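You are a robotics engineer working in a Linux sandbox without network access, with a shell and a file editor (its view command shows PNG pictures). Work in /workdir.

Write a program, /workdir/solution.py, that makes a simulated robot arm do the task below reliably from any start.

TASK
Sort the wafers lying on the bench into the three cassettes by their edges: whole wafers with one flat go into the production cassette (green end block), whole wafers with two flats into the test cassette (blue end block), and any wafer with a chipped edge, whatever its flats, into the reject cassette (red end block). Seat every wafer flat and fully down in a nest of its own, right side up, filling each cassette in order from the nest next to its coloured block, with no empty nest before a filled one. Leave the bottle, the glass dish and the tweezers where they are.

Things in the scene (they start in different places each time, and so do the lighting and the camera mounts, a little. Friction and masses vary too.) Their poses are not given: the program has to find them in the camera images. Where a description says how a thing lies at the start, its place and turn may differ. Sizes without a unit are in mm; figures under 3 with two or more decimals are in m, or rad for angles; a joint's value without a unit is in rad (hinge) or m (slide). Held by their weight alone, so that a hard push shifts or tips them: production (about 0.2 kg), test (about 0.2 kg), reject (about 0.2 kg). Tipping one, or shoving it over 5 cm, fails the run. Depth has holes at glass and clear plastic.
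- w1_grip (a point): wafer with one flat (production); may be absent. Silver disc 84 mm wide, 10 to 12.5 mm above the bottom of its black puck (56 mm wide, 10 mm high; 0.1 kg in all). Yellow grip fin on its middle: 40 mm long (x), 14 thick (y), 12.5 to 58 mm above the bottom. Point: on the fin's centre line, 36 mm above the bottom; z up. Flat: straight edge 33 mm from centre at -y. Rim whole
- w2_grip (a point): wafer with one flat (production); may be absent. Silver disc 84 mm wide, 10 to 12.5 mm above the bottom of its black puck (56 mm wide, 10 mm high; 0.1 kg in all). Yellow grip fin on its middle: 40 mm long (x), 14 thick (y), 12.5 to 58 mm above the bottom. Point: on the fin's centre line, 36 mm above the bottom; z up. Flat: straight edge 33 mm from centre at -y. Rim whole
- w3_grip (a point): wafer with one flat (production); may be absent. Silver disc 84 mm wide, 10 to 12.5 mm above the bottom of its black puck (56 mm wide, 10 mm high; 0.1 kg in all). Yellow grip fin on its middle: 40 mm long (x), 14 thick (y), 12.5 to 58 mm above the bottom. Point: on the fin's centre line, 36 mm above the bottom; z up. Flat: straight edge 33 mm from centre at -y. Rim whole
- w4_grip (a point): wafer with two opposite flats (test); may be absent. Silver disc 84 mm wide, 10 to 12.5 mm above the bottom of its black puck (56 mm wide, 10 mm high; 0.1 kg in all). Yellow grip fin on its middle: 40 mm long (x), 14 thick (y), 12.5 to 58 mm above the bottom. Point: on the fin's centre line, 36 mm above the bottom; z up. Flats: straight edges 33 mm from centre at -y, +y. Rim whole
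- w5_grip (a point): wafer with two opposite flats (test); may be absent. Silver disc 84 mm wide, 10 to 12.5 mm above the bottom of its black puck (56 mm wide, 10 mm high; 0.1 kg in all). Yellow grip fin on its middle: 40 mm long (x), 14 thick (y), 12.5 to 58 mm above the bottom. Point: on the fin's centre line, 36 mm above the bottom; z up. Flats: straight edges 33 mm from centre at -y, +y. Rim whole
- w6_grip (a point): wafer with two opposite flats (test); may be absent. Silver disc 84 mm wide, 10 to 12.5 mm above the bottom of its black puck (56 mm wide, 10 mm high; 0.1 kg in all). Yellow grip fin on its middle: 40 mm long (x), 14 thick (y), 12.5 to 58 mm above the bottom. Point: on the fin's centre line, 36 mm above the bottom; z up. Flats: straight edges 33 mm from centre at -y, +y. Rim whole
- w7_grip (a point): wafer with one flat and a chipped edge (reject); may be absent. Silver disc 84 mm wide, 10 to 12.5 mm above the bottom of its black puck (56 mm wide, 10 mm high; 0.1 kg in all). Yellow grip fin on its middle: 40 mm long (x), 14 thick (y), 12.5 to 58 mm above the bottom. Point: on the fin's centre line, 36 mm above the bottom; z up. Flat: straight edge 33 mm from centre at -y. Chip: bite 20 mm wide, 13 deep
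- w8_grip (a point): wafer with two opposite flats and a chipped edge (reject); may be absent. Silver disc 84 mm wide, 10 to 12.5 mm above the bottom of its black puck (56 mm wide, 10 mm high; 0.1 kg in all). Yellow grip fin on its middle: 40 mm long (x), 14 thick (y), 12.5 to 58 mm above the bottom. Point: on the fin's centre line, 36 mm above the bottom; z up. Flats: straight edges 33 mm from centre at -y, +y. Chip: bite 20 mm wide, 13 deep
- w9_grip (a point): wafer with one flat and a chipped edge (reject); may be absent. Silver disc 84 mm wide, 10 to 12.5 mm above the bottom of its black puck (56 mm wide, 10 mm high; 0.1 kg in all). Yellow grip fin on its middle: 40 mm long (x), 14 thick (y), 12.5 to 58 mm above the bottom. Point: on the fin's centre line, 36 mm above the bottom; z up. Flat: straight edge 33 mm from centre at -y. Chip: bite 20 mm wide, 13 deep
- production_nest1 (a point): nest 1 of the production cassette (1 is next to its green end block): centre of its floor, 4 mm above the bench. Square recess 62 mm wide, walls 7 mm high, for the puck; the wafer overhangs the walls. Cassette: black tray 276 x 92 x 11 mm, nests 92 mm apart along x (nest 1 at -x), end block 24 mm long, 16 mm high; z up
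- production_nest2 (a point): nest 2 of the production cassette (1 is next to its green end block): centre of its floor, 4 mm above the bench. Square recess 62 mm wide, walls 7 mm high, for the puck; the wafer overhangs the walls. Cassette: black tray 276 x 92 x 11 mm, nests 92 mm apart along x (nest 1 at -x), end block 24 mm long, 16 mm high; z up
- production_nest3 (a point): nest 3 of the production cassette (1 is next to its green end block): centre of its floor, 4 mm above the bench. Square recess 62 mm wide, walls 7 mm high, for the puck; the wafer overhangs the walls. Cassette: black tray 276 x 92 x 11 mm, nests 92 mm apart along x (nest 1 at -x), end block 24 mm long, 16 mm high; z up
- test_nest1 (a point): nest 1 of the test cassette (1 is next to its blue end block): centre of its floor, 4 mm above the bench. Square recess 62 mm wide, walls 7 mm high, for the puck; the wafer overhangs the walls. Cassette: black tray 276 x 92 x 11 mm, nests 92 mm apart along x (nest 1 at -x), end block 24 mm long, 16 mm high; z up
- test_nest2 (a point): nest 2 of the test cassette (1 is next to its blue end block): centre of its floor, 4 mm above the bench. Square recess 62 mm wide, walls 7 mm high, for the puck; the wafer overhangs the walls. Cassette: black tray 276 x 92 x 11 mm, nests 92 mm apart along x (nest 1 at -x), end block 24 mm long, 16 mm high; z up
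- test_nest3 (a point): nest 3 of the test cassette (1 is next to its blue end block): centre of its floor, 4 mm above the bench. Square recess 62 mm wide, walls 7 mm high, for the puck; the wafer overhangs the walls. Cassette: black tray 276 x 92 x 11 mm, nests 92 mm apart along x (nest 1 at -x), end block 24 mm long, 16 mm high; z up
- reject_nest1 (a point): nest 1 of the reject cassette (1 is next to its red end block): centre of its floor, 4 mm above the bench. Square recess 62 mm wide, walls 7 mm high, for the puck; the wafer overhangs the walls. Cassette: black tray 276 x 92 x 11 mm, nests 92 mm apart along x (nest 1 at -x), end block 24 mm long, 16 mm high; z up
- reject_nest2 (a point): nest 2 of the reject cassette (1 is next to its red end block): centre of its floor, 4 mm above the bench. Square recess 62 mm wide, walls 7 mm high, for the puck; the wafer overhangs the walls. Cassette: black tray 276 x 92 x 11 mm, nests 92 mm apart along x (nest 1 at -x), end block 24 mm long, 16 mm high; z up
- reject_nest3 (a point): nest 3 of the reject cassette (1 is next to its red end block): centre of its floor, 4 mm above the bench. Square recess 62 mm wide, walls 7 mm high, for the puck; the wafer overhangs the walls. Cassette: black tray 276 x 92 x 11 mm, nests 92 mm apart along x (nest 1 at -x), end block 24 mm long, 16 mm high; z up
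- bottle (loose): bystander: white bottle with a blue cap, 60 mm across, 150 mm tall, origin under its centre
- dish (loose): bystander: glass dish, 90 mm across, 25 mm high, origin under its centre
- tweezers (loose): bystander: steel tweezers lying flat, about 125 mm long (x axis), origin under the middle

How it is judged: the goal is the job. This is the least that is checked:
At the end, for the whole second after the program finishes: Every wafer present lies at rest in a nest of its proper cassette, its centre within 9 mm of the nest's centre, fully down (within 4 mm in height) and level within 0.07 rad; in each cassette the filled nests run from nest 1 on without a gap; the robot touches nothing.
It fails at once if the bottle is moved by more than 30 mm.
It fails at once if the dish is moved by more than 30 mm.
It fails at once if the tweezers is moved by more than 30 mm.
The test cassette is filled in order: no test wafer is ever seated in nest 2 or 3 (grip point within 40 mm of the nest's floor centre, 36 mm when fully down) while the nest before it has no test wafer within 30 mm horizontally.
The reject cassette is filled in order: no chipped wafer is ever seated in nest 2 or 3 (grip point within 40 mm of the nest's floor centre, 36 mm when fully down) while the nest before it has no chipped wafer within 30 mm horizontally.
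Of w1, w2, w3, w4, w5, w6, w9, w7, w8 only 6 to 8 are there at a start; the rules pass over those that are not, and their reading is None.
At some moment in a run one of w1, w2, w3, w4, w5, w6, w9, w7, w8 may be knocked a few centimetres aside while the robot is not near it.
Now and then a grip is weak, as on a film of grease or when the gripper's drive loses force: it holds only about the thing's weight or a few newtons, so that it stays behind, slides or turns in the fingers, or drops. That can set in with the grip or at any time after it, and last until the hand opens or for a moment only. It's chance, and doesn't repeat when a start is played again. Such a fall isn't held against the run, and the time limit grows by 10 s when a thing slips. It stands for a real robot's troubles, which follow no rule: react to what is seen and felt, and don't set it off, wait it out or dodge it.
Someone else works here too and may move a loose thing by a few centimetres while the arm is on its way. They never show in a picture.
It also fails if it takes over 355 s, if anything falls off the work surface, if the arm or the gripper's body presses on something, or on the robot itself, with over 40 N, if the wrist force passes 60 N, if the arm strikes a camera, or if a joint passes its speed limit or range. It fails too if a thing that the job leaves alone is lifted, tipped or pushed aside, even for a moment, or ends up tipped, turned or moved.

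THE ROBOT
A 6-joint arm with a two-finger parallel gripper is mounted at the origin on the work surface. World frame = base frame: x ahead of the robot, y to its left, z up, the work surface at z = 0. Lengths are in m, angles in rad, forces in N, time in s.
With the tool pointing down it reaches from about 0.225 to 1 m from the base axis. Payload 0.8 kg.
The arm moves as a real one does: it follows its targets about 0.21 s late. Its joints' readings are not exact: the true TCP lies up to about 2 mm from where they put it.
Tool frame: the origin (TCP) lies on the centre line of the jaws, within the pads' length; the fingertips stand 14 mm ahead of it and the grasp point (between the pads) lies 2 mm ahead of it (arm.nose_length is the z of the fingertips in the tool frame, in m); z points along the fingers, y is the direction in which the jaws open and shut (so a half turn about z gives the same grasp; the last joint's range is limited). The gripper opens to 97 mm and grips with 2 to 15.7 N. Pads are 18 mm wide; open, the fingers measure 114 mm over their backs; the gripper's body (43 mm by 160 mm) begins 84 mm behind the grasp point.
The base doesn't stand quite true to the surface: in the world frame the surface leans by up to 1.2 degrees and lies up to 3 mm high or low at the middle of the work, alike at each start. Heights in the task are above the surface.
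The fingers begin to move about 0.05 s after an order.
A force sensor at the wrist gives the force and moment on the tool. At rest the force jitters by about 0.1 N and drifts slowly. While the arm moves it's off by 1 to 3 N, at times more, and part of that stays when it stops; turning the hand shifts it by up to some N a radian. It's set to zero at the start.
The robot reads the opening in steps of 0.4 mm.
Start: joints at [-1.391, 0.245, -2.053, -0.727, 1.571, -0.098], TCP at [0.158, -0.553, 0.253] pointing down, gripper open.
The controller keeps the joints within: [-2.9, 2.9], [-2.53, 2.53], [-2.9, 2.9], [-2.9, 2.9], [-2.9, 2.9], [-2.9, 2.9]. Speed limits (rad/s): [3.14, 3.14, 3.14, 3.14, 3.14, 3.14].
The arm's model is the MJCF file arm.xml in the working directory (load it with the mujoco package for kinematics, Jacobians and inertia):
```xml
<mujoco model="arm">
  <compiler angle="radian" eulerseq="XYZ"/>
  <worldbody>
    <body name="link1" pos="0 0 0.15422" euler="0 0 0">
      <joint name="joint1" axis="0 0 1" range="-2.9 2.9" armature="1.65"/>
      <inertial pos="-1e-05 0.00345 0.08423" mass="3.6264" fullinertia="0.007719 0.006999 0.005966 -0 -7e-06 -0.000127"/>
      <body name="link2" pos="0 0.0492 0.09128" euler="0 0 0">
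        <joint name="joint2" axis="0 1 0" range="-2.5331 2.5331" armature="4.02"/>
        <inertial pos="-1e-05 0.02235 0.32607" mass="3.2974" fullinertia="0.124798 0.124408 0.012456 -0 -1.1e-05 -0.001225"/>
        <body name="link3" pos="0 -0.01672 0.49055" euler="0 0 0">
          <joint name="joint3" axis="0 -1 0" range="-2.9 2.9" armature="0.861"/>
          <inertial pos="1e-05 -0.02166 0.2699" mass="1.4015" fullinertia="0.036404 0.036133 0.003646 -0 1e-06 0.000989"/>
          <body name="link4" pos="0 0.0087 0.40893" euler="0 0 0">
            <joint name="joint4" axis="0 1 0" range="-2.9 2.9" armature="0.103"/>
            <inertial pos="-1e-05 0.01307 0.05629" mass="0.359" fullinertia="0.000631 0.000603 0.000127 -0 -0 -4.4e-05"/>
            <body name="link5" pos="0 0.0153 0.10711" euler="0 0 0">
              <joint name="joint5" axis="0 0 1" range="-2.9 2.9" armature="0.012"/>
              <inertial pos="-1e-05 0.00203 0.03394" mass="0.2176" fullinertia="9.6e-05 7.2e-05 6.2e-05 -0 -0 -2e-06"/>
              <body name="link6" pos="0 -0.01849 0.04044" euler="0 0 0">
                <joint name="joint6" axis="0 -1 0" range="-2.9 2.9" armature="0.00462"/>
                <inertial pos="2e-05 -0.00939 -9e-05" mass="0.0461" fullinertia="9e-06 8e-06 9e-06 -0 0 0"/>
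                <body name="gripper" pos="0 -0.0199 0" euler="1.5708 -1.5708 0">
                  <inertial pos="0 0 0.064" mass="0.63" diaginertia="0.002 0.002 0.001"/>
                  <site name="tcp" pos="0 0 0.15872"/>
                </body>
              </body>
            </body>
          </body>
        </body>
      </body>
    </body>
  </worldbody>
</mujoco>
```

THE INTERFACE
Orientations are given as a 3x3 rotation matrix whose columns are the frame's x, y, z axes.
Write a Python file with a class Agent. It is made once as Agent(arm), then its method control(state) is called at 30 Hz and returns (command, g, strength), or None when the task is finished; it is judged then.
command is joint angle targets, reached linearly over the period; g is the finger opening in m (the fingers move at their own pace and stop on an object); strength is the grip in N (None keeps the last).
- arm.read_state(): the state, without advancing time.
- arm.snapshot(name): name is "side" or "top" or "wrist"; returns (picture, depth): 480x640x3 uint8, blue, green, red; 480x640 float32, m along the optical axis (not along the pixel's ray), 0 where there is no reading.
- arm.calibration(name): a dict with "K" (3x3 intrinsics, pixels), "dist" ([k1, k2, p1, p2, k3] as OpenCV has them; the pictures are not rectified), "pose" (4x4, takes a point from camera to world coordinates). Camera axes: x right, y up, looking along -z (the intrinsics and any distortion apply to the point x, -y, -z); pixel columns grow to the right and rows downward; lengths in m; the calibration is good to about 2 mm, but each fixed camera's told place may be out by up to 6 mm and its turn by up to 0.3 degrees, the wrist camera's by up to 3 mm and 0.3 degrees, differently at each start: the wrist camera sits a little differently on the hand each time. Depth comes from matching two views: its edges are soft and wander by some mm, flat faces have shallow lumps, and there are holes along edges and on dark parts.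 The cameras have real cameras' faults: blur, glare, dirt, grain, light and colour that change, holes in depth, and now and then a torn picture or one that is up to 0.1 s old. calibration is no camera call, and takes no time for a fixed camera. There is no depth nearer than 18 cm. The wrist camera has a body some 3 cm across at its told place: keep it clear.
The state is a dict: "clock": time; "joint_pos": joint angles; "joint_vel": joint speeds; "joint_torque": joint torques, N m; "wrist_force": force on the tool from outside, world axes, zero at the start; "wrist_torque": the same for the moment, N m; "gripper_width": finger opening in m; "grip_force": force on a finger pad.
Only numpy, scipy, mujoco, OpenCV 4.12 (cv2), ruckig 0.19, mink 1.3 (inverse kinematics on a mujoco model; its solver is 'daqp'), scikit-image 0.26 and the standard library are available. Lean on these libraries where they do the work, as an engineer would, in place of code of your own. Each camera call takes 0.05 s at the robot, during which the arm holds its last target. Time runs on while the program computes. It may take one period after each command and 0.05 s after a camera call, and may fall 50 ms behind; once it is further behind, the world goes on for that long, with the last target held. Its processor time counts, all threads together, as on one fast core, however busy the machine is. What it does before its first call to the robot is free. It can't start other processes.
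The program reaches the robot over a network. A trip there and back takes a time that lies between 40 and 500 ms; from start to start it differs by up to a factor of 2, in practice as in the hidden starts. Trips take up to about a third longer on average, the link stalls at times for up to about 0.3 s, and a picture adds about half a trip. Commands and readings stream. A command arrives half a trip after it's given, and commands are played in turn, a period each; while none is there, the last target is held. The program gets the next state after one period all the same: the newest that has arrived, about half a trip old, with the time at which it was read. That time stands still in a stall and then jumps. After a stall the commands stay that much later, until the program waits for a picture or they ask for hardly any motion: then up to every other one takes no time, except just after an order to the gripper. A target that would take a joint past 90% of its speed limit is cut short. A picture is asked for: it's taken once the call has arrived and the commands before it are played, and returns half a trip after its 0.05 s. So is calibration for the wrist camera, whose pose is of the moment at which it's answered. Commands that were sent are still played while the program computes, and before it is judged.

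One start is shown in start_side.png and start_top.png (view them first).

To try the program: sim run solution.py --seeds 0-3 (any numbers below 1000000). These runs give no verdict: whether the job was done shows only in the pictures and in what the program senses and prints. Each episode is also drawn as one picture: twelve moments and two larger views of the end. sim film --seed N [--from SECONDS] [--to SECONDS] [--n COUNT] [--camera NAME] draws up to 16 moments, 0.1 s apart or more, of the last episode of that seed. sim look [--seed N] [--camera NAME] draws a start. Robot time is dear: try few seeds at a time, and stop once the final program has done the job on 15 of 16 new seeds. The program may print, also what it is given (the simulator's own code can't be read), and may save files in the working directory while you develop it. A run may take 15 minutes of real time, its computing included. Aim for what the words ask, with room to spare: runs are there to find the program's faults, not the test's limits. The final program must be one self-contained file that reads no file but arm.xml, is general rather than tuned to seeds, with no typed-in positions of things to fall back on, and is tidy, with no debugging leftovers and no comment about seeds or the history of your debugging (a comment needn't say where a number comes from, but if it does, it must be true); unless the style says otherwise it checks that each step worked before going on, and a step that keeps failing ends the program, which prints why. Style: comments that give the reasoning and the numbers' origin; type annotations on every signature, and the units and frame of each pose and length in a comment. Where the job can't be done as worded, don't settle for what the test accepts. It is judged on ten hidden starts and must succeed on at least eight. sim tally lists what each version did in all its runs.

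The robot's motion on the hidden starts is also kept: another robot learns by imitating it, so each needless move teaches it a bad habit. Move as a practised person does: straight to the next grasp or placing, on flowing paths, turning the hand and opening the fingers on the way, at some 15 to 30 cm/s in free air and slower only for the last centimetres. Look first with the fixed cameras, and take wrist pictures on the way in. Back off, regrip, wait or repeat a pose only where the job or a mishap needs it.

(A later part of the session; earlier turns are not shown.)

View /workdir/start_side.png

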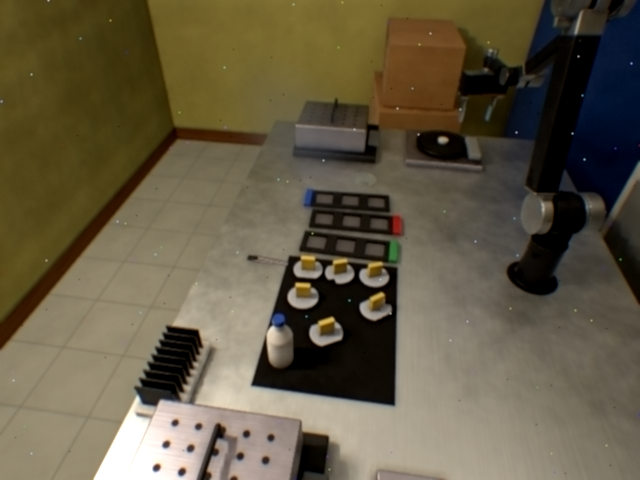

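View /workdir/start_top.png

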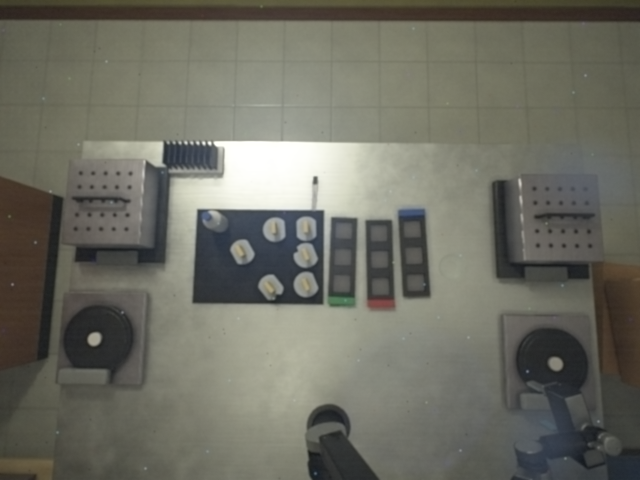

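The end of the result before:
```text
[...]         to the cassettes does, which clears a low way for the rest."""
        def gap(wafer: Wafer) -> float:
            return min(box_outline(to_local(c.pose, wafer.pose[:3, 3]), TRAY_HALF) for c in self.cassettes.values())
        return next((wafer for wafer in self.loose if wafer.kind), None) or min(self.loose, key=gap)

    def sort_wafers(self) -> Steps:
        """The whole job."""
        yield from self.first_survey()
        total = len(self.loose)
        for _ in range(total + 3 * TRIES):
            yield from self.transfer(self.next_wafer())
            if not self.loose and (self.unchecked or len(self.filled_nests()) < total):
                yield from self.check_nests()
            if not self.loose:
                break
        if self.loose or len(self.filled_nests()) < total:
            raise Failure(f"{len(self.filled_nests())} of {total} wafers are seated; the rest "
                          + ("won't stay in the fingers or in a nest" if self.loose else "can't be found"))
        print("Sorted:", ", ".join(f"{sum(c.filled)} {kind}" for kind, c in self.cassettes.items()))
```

```bash
cd /workdir; cat solution.py devtail.py > dev.py; sim run dev.py --seeds 0,18,25,36
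```

```bash
cd /workdir; sed -n '70,/^def disc_labels/p' solution.py
```

```text
seed 0: ran (62.58 s, 0.82 s of it while the program computed)
  peaks (forces smoothed over 0.04 s; joint_speed as a share of its limit): {'wrist_N': 5.5, 'joint_speed': 0.49}; upsets: ['w4 knocked at 52.7 s']
  printed:
    5.6 insp True test (-1, 1) [446.6  89.5  17.4] moved 5 tilt 0.006 loose 6 RELOOK
    13.8 insp True test (-1, 1) [560.1  94.6  15.7] moved 4 tilt 0.006 loose 5 
    21.8 insp True production (1,) [667.1  91.8  14.2] moved 4 tilt 0.005 loose 4 
    32.2 insp True reject (1,) [455.6 191.8  16.4] moved 2 tilt 0.006 loose 3 
    40.2 insp True test (-1, 1) [448.3 308.4  15.2] moved 3 tilt 0.007 loose 2 
    50.1 insp True reject (1,) [569.4 306.6  13.4] moved 2 tilt 0.005 loose 1 
     | 0 [ 1.1  0.1 -0.1] 0.007  | 1 [ 4.   1.5 -0.2] 0.009  | 0 [ 0.7  0.7 -0.1] 0.006  | 1 [0.8 0.4 0. ] 0.001  | 2 [-3.1  1.5  0.2] 0.007 61.0 insp True reject (1,) [470.  -48.9  22.4] moved 16 tilt 0.004 loose 1 
     | 0 [0.9 0.4 0. ] 0.0 Sorted: 3 test, 1 production, 2 reject
    data/r_739.pkl
seed 18: ran (79.55 s, 0.79 s of it while the program computed)
  peaks (forces smoothed over 0.04 s; joint_speed as a share of its limit): {'wrist_N': 7.01, 'joint_speed': 0.35}; upsets: ['w6 knocked at 8.5 s', 'w1 was moved 35 mm at 13.2 s']
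  printed:
    4.7 insp True test (-1, 1) [464.8 -13.7  18.5] moved 2 tilt 0.003 loose 7 
    13.8 insp True reject (-1, 1) [563.6  55.8  16.4] moved 3 tilt 0.001 loose 6 
    22.9 insp True reject (1,) [701.4 102.7  14.2] moved 4 tilt 0.002 loose 5 
    A reject wafer slipped from the fingers.
    27.8 insp True reject (1,) [701.3 101.9  14.3] moved 2 tilt 0.004 loose 5 
    37.0 insp True reject (1,) [552.  172.3  15.7] moved 2 tilt 0.001 loose 4 
    46.4 insp True test (-1, 1) [414.3 215.5  17.1] moved 1 tilt 0.004 loose 3 
    57.5 insp True production (-1,) [672.9 282.6  12.9] moved 3 tilt 0.002 loose 2 
    67.2 insp True test (-1, 1) [390.  424.8  15.6] moved 1 tilt 0.002 loose 1 
     | 0 [ 0.7 -0.2 -0.2] 0.003  | 0 [-0.6 -0.5 -0.1] 0.006  | 1 [ 0.3  0.1 -0.2] 0.005  | 2 [ 0.  -0.1 -0.2] 0.007  | 0 [-0.5  0.  -0.4] 0.009  | 1 [-0.7 -0.3 -0.1] 0.004  | 2 [-0.1 -1.1  0.3] 0.013 Sorted: 3 test, 3 reject, 1 production
    data/r_740.pkl
seed 25: ran (74.34 s, 0.8 s of it while the program computed)
  peaks (forces smoothed over 0.04 s; joint_speed as a share of its limit): {'wrist_N': 6.26, 'joint_speed': 0.31}
  printed:
    5.0 insp True production (-1,) [671.9  70.9  13. ] moved 10 tilt 0.006 loose 7 
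    14.2 insp True test (-1, 1) [437.5  86.   16.2] moved 10 tilt 0.011 loose 6 
    22.6 insp True test (-1, 1) [625.7 181.5  12.9] moved 4 tilt 0.004 loose 5 
    31.8 insp True production (1,) [382.2 240.4  15.5] moved 7 tilt 0.010 loose 4 
    41.9 insp True test (-1, 1) [516.2 288.1  13.2] moved 4 tilt 0.005 loose 3 
    51.4 insp True production (-1,) [414.2 329.9  14.3] moved 4 tilt 0.010 loose 2 
    63.6 insp True reject (-1,) [457.5 493.5  12. ] moved 7 tilt 0.010 loose 1 
     | 0 [ 1.7 -0.4 -0.2] 0.005  | 1 [ 1.7 -0.4 -0.2] 0.006  | 2 [ 1.3  0.2 -0.2] 0.004  | 0 [ 1.1  0.4 -0.1] 0.017  | 0 [-0.4  0.1 -0.2] 0.003  | 1 [-0.6  0.6 -0.1] 0.007  | 2 [-0.8 -0.6 -0.3] 0.007 Sorted: 3 test, 3 production, 1 reject
    data/r_742.pkl
seed 36: ran (85.91 s, 0.84 s of it while the program computed)
  peaks (forces smoothed over 0.04 s; joint_speed as a share of its limit): {'wrist_N': 6.33, 'joint_speed': 0.35}; upsets: ['w5 knocked at 61.1 s']
  printed:
    4.6 insp True test (-1, 1) [423.7  62.7  14.9] moved 4 tilt 0.008 loose 8 
    12.7 insp True reject (-1, 1) [551.4  52.5  13.2] moved 5 tilt 0.009 loose 7 
    22.6 insp True test (-1, 1) [690.8 103.6  10.9] moved 4 tilt 0.006 loose 6 
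    30.2 insp True reject (-1,) [494.1 143.9  13.2] moved 4 tilt 0.006 loose 5 
    40.3 insp True production (1,) [604.7 135.5  11.7] moved 4 tilt 0.007 loose 4 
    A production wafer slipped from the fingers.
    45.1 insp True production (1,) [601.8 133.3  11.8] moved 3 tilt 0.004 loose 4 
    54.0 insp True production (1,) [544.  212.9  11.8] moved 2 tilt 0.004 loose 3 
    63.5 insp True reject (1,) [642.8 230.8  10.3] moved 1 tilt 0.003 loose 2 
    74.9 insp True test (-1, 1) [479.3 387.   11.2] moved 3 tilt 0.007 loose 1 
     | 0 [-0.7  0.5 -0.5] 0.013  | 1 [ 0.4 -0.1 -0.3] 0.007  | 0 [ 0.6 -2.8 -0.7] 0.018  | 1 [ 0.8 -0.9 -0.4] 0.007  | 2 [ 1.  -0.1 -0.2] 0.01  | 0 [-2.1 -1.9 -0.5] 0.014  | 1 [-1.1  0.5  0.2] 0.008  | 2 [-1.2  0.7 -0.7] 0.027 Sorted: 2 production, 3 reject, 3 test
    data/r_741.pkl
seed 0 drawn, picture: /workdir/pics/film_25_0.png
seed 18 drawn, picture: /workdir/pics/film_25_18.png
seed 25 drawn, picture: /workdir/pics/film_25_25.png
seed 36 drawn, picture: /workdir/pics/film_25_36.png
4 run
```

```text
def offset(x: float = 0.0, y: float = 0.0, z: float = 0.0, yaw: float = 0.0) -> Array:
    """Pose of a frame that is shifted (m) and turned about z (rad) within its parent."""
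    c, s = np.cos(yaw), np.sin(yaw)
    return np.array([[c, -s, 0, x], [s, c, 0, y], [0, 0, 1, z], [0, 0, 0, 1.0]])


DOWN = np.diag([1.0, -1.0, -1.0, 1.0])  # between a frame with z up and a tool frame with z down


def to_world(pose: Array, points: Array) -> Array:
    """Points (..., 3) of the pose's frame in its parent's (m)."""
    return points @ pose[:3, :3].T + pose[:3, 3]


def to_local(pose: Array, points: Array) -> Array:
    """Points (..., 3) of the parent's frame in the pose's (m)."""
    return (points - pose[:3, 3]) @ pose[:3, :3]


def leaned(pose: Array, normal: Array) -> Array:
    """The pose, turned in place by the least angle that lays its z along the unit normal (world)."""
    axis = np.cross(pose[:3, 2], normal)
    result = pose.copy()
    result[:3, :3] = Rotation.from_quat([*axis, 1 + pose[:3, 2] @ normal]).as_matrix() @ pose[:3, :3]
    return result


def heading(pose: Array) -> float:
    """Direction of the pose's x axis about the parent's z (rad)."""
    return float(np.arctan2(pose[1, 0], pose[0, 0]))


def wrap(angle: float | Array) -> float | Array:
    """The same angle within +-pi."""
    return (angle + np.pi) % (2 * np.pi) - np.pi


def apart(a: Array, b: Array) -> float:
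    """Horizontal distance (m) between the origins of two poses."""
    return float(np.linalg.norm(a[:2, 3] - b[:2, 3]))


def tilt_between(a: Array, b: Array) -> float:
    """Angle (rad) between the z axes of two poses."""
    return float(np.arccos(np.clip(a[:3, 2] @ b[:3, 2], -1, 1)))


def grid(half_x: float, half_y: float, step: float) -> Array:
    """Cell centres (rows along x, columns along y, 2) around a plane's origin (m)."""
    axes = [step * np.arange(-round(half / step), round(half / step) + 1) for half in (half_x, half_y)]
    return np.stack(np.meshgrid(*axes, indexing="ij"), axis=-1)


def shifted(cells: Array, shift: Sequence[float]) -> Array:
    """Plane points (m) as seen from a frame at shift = (x, y, yaw)."""
    return (cells - shift[:2]) @ offset(yaw=shift[2])[:2, :2]


def box_outline(cells: Array, half: Sequence[float], centre_x: float = 0.0) -> Array:
    """Outline of a rectangle with the given half sizes (m)."""
    return np.maximum(abs(cells[..., 0] - centre_x) - half[0], abs(cells[..., 1]) - half[1])


def fin_outline(cells: Array) -> Array:
    """Outline of the fin's top, wafer frame (m)."""
    return box_outline(cells, FIN_HALF)


def fin_width(turn: float) -> float:
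    """The fin's width (m) between jaws that are turned by a number of quarter turns (rad) from it."""
    return 2 * (FIN_HALF[0] * abs(np.sin(turn)) + FIN_HALF[1] * abs(np.cos(turn)))


def disc_outline(flats: Sequence[int]) -> Outline:
    """Outline of a disc with a flat on each listed side (sign of y), wafer frame (m)."""
    def outline(cells: Array) -> Array:
        distance = np.hypot(cells[..., 0], cells[..., 1]) - DISC_RADIUS
        for side in flats:
            distance = np.maximum(distance, side * cells[..., 1] - FLAT_DISTANCE)
        return distance
    return outline


def tray_outline(filled: Sequence[bool]) -> Outline:
    """Outline of a cassette's walls and end block, filled nests counting as solid, tray frame (m)."""
    def outline(cells: Array) -> Array:
        distance = box_outline(cells, (TRAY_HALF[0] + BLOCK_LENGTH / 2, TRAY_HALF[1]), -BLOCK_LENGTH / 2)
        for index, full in enumerate(filled):
            if not full:
                recess = box_outline(cells, (NEST_HALF, NEST_HALF), (index - 1) * NEST_PITCH)
                distance = np.maximum(distance, -recess)
        return distance
    return outline


@dataclass(eq=False)
class Wafer:
    pose: Array  # wafer frame
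    flats: tuple[int, ...] = ()  # the sides (sign of y) that have a flat
    kind: str | None = None  # None until the edge has been seen clearly
    setbacks: int = 0


@dataclass(eq=False)
class Cassette:
    pose: Array  # tray frame
    filled: list[bool] = field(default_factory=lambda: list(EMPTY))

    def seat(self, nest: int) -> Array:
        """Pose of a wafer that is fully down in the nest (0 is next to the block)."""
        return self.pose @ offset((nest - 1) * NEST_PITCH, 0, DISC_HEIGHT - NEST_DEPTH)

    def holds(self, nest: int, wafer: Array) -> bool:
        """Whether a wafer at this pose is seated. With its puck on a wall it would lean by
        7 / 56 = 0.12 rad and stand 3.5 mm high, or lie level and 7 mm high."""
        x, y, z = to_local(self.seat(nest), wafer[:3, 3])
        return max(abs(x), abs(y)) < 0.006 and abs(z) < 0.003 and tilt_between(self.pose, wafer) < 0.05


# -------------------------------------------------------------------------------- perception

DISC_CELLS = grid(0.058, 0.058, 0.001)  # m, wafer frame
CROWDED = 0.2  # label for a surface level with a disc that may belong to something else


class Lens:
    """A camera's intrinsics; camera frame: x right, y up, looking along -z."""

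    def __init__(self, calibration: dict[str, Array]) -> None:
        self.matrix, self.distortion = np.array(calibration["K"]), np.array(calibration["dist"])
        pixels = np.stack(np.meshgrid(np.arange(640.0), np.arange(480.0)), axis=-1).reshape(-1, 1, 2)
        ideal = cv2.undistortPointsIter(pixels, self.matrix, self.distortion, None, None,
                                        (cv2.TERM_CRITERIA_COUNT, 15, 0)).reshape(480, 640, 2)
        self.rays = np.dstack([ideal[..., 0], -ideal[..., 1], -np.ones((480, 640))]).astype(np.float32)

    def project(self, points: Array) -> tuple[Array, Array]:
        """Pixel columns and rows of points (m, camera frame)."""
        x, y = -points[..., 0] / points[..., 2], points[..., 1] / points[..., 2]
        k1, k2, p1, p2, k3 = self.distortion
        r2 = x * x + y * y
        gain = 1 + r2 * (k1 + r2 * (k2 + r2 * k3))
        u = self.matrix[0, 0] * (x * gain + 2 * p1 * x * y + p2 * (r2 + 2 * x * x)) + self.matrix[0, 2]
        v = self.matrix[1, 1] * (y * gain + 2 * p2 * x * y + p1 * (r2 + 2 * y * y)) + self.matrix[1, 2]
        return u.astype(np.float32), v.astype(np.float32)


class View:
    """One picture, with a point (m, world; NaN in depth holes) for each pixel."""

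    def __init__(self, lens: Lens, pose: Array, picture: Array, depth: Array) -> None:
        self.lens, self.pose, self.picture = lens, pose, picture
        depth = np.where(depth > 0, depth, np.float32("nan"))
        self.points = cv2.transform(lens.rays * depth[..., None], pose[:3])

    def heights(self, plane: Array) -> Array:
        """Each pixel's height (m) along z of the plane's pose."""
        return cv2.transform(self.points, np.linalg.inv(plane)[2:3])

    def through(self, plane: Array, cells: Array) -> tuple[Array, Array]:
        """What the rays through a grid on the plane hit: points (m, plane's frame) and colours."""
        on_plane = np.dstack([cells, np.zeros(cells.shape[:2])])
        u, v = self.lens.project(to_world(np.linalg.inv(self.pose) @ plane, on_plane))
        points = cv2.remap(self.points, u, v, cv2.INTER_NEAREST, borderValue=(np.nan,) * 3)
        return to_local(plane, points), cv2.remap(self.picture, u, v, cv2.INTER_LINEAR).astype(float)

    def labels(self, plane: Array, cells: Array, below: float = 0.003, above: float = 0.003) -> Array:
        """For each cell: +1 where a surface lies in the plane, give or take `below` and `above` (m),
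        -1 where the ray passes on through it, 0 where it is hidden or there is no depth."""
        rise = self.through(plane, cells)[0][..., 2]
        return np.where(rise < -below, -1.0, np.where(rise < above, 1.0, 0.0))


def fit_plane(pose: Array, points: Array, bands: Sequence[float], stiffness: float = 1e-4) -> Array:
    """Raise and lean the pose onto those points (m, its frame) that lie within ever narrower bands
    (m) of it. Points that spread by less than `stiffness` (m) hardly lean it."""
    points = points[np.isfinite(points[..., 2])]
    design = np.column_stack([points[:, :2], np.ones(len(points))])
    plane = np.zeros(3)
    for band in bands:
        near = abs(points[:, 2] - design @ plane) < band
        if near.sum() < 30:
            break
        prior = near.sum() * stiffness ** 2 * np.diag([1.0, 1.0, 0.0])
        plane = np.linalg.solve(design[near].T @ design[near] + prior, design[near].T @ points[near, 2])
    normal = pose[:3, :3] @ [-plane[0], -plane[1], 1.0]
    return leaned(pose @ offset(z=plane[2]), normal / np.linalg.norm(normal))


def fit_outlines(parts: Sequence[tuple[Array, Array, Outline]], blurs: Sequence[float]) -> tuple[Array, float]:
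    """Slide the outlines of one rigid thing over their (cells, labels) by Gauss-Newton, with edges
    blurred less and less (m). Unknown cells have no vote, so holes don't pull on the result.
    Returns the shift (x, y, yaw) in the cells' frame and the misfit (0 is perfect, 1 is all wrong)."""
    parts = [(cells[labels != 0], labels[labels != 0], outline) for cells, labels, outline in parts]
    shift = np.zeros(3)
    for blur in blurs:
        edges = []
        for cells, labels, outline in parts:
            near = np.flatnonzero(abs(outline(shifted(cells, shift))) < 3 * blur)
            near = near[::1 + len(near) // 2500]
            edges.append((cells[near], labels[near], outline))
        for _ in range(4):
            normal, gradient = np.diag([1e4, 1e4, 10.0]), np.zeros(3)  # damped: no evidence, no move
            for cells, labels, outline in edges:
                distance = outline(shifted(cells, shift))
                slopes = np.stack([outline(shifted(cells, shift + d)) - distance for d in 1e-6 * np.eye(3)])
                inside = np.tanh(-distance / blur)
                jacobian = -1e6 * slopes * (1 - inside ** 2) / blur
                normal += jacobian * abs(labels) @ jacobian.T
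                gradient += jacobian * abs(labels) @ (np.sign(labels) - inside)
            shift += 0.7 * np.linalg.solve(normal, gradient)  # a full step overshoots on sharp labels
    wrong = sum(abs(labels[labels * outline(shifted(cells, shift)) > 0]).sum() for cells, labels, outline in parts)
    return shift, (wrong + 1) / (sum(abs(labels).sum() for _, labels, _ in parts) + 1)


def find_bench(view: View) -> Array:
    """The bench's pose, from the surface within the arm's reach."""
    points = view.points[::3, ::3]
    points = points[np.hypot(points[..., 0], points[..., 1]) < REACH[1]]
    return fit_plane(np.eye(4), points, (0.03, 0.012, 0.006, 0.004, 0.003))


def level_bench(view: View, bench: Array) -> Array:
    """The bench's pose at the height that this camera sees; the cameras differ by up to 1 cm."""
    heights = view.heights(bench)[::4, ::4]
    heights = heights[abs(heights) < 0.015]
    if len(heights) < 500:
        return bench
    return bench @ offset(z=np.median(heights[abs(heights - np.percentile(heights, 15)) < 0.0025]))


def blobs(mask: Array, least: int) -> list[tuple[Array, Array]]:
    """Rows and columns of each patch of at least so many pixels, bridging narrow holes."""
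    count, image, stats, _ = cv2.connectedComponentsWithStats(
        cv2.morphologyEx(mask.astype(np.uint8), cv2.MORPH_CLOSE, np.ones((3, 3), np.uint8)))
    found = []
    for index in range(1, count):
        left, top, width, height, _ = stats[index]
        window = np.s_[top:top + height, left:left + width]
        rows, columns = np.nonzero((image[window] == index) & mask[window])
        if len(rows) >= least:
            found.append((rows + top, columns + left))
    return found


def find_fins(view: View, bench: Array) -> list[Wafer]:
    """Rough wafers, taken to be level: lone things as high as a fin, with a disc around their foot."""
    heights = view.heights(bench)
    cells = grid(0.032, 0.032, 0.002)
    wafers: list[Wafer] = []
    for pixels in sorted(blobs(heights > 0.032, 12), key=lambda patch: -len(patch[0])):
        points = to_local(bench, view.points[pixels][::1 + len(pixels[0]) // 1500])
        top = np.percentile(points[:, 2], 95)
        crest = points[points[:, 2] > top - 0.010, :2]
        size = np.ptp(points[:, :2], axis=0).max()
        if not (0.042 < top < 0.095 and 0.015 < size < 0.095 and len(crest) > 3
                and REACH[0] < np.linalg.norm(crest.mean(axis=0)) < REACH[1]):
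            continue
        along = np.linalg.eigh(np.cov(crest.T))[1][:, 1]
        pose = bench @ offset(*crest.mean(axis=0), DISC_HEIGHT, np.arctan2(along[1], along[0]))
        foot = view.labels(pose, cells, below=0.007, above=0.018)[np.linalg.norm(cells, axis=-1) < 0.032]
        on_disc = (foot > 0).mean() > max(0.1, (foot < 0).mean())
        if on_disc and all(apart(pose, other.pose) > 0.035 for other in wafers):
            wafers.append(Wafer(pose))
    return wafers


def find_tall(view: View, bench: Array, tool: Array) -> list[Array]:
    """Points (m, bench frame) on each thing that is taller than a wafer, such as the bottle. What
    reaches over 0.19 m, or lies under the gripper's body at the tool's pose, is the robot itself."""
    heights = view.heights(bench)
    things = []
    for pixels in blobs(heights > 0.07, 20):
        points = view.points[pixels][::1 + len(pixels[0]) // 400]
        if 0.11 < heights[pixels].max() < 0.19 and box_outline(to_local(tool, points.mean(axis=0)), BODY_HALF) > 0.02:
            things.append(to_local(bench, points))
    return things


def search_trays(view: View, plane: Array, half: Sequence[float], yaws: Array, filled: Sequence[bool],
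                 count: int) -> list[Array]:
    """Poses of the best matches to a cassette within the half sizes (m) of a plane at wall height."""
    step = 0.004
    cells, stencil = grid(half[0] + 0.18, half[1] + 0.18, step), grid(0.18, 0.18, step)
    labels = view.labels(plane, cells, below=0.004, above=0.011).astype(np.float32)
    scores = []
    for yaw in yaws:
        turned = shifted(stencil, (0.0, 0.0, yaw))
        template = -np.sign(tray_outline(filled)(turned)) * (tray_outline(FULL)(turned) < 0.010)
        scores.append(cv2.matchTemplate(labels, template.astype(np.float32), cv2.TM_CCORR))
    best, turn = np.max(scores, axis=0), np.argmax(scores, axis=0)
    margin = len(stencil) // 2
    centres = cells[margin:-margin, margin:-margin]
    poses = []
    for _ in range(count):
        cell = np.unravel_index(best.argmax(), best.shape)
        shift = (*centres[cell], yaws[turn[cell]])
        poses.append(plane @ offset(*shift[:2], yaw=shift[2]))
        best[box_outline(shifted(centres, shift), TRAY_HALF) < 0.04] = -np.inf  # trays can't overlap
    return poses


def fit_tray(view: View, guess: Array, filled: Sequence[bool], close: bool) -> Array | None:
    """The tray's pose near the guess, or None if too little of it is seen or it doesn't match.
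    From afar depth is too rough to tell discs and the block from the walls, so they count as solid."""
    step = 0.0015 if close else 0.003
    cells, outline = grid(0.18, 0.064, step), tray_outline(EMPTY if close else filled)
    weights = 1.0 * (tray_outline(FULL)(cells) < 0.010)
    if close:  # a wall seen at a slant looks thicker, so trust most what lies under the camera
        weights /= 1 + ((cells[..., 0] - to_local(guess, view.pose[:3, 3])[0]) / 0.08) ** 2
        for nest in np.flatnonzero(filled):  # the soft edge of a disc passes through the walls' height
            weights *= np.hypot(cells[..., 0] - (nest - 1) * NEST_PITCH, cells[..., 1]) > DISC_RADIUS
    pose = guess
    for blurs in ((0.005, 0.003), (step,)):
        if close:
            walls = (outline(cells) < -0.003) & (cells[..., 0] > -TRAY_HALF[0])
            pose = fit_plane(pose, view.through(pose, cells)[0][walls], (0.003, 0.002, 0.0015), 0.01)
        labels = view.labels(pose, cells, *((0.0025, 0.003) if close else (0.004, 0.011)))
        shift, misfit = fit_outlines([(cells, labels * weights, outline)], blurs)
        pose = pose @ offset(*shift[:2], yaw=shift[2])
    solid = (labels[outline(cells) < 0] > 0).mean()
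    least_solid, most_misfit = (0.12, 0.14) if close else (0.62, 0.30)
    return pose if solid > least_solid and misfit < most_misfit else None


def find_cassettes(top: View, side: View, bench: Array) -> dict[str, Cassette]:
    """The three cassettes by kind, or nothing. They are found by shape; the colours are then dealt
    out together, so that one block may be lost in glare."""
    guesses = search_trays(top, bench @ offset(x=0.55, z=TRAY_HEIGHT), (0.35, 0.6),
                           np.radians(np.arange(0, 360, 5)), EMPTY, 3)
    poses = [fit_tray(top, guess, EMPTY, close=False) for guess in guesses]
    if any(pose is None for pose in poses):
        return {}
    tints = np.zeros((3, 3))
    for (index, pose), view in itertools.product(enumerate(poses), (top, side)):
        block = pose @ offset(x=-TRAY_HALF[0] - BLOCK_LENGTH / 2, z=0.005)
        colour = view.through(block, grid(0.008, 0.034, 0.002))[1].mean(axis=(0, 1))
        tints[index] += (colour - colour.mean()) / (colour.mean() + 20)
    channels = max(itertools.permutations(range(3)), key=lambda order: tints[range(3), order].sum())
    return {KINDS[channel]: Cassette(pose) for channel, pose in zip(channels, poses)}


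def track_cassette(view: View, bench: Array, cassette: Cassette, close: bool) -> bool:
    """Update the cassette's pose, searching 5 cm around if it has been moved. True if it was found."""
    local = np.linalg.inv(bench) @ cassette.pose
    guess = bench @ offset(*local[:2, 3], TRAY_HEIGHT, heading(local))
    if not close and (view.labels(guess, grid(*TRAY_HALF, 0.004), above=0.06) == 0).mean() > 0.25:
        return False  # the arm is in the way
    pose = fit_tray(view, guess, cassette.filled, close)
    if pose is None:
        guess, = search_trays(view, guess, (0.048, 0.048), np.linspace(-0.35, 0.35, 11), cassette.filled, 1)
        pose = fit_tray(view, guess, cassette.filled, close)
    if pose is not None:
        cassette.pose = pose
    return pose is not None


def find_disc_plane(view: View, guess: Array) -> Array | None:
    """The guessed wafer pose moved onto the disc's plane. RANSAC, as a dropped wafer may lean."""
    cells = grid(0.036, 0.036, 0.002)
    points = view.through(guess, cells)[0][np.linalg.norm(cells, axis=-1) < 0.036]
    points = points[(points[:, 2] > -0.007) & (points[:, 2] < 0.035)]
    if len(points) < 100:
        return None
    a, b, c = points[np.random.default_rng(0).integers(len(points), size=(3, 120))]
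    normals = np.cross(b - a, c - a)
    normals *= np.sign(normals[:, 2:]) / (np.linalg.norm(normals, axis=1, keepdims=True) + 1e-12)
    levels = (a * normals).sum(axis=1)
    votes = (abs(points @ normals.T - levels) < 0.0012).sum(axis=0) * (normals[:, 2] > 0.75)
    best = votes.argmax()
    if votes[best] < 80:
        return None
    plane = leaned(guess @ offset(z=levels[best] / normals[best, 2]), guess[:3, :3] @ normals[best])
    return fit_plane(plane, to_local(plane, to_world(guess, points)), (0.002, 0.0015))


def disc_labels(view: View, pose: Array, others: Sequence[Wafer]) -> Array:
```

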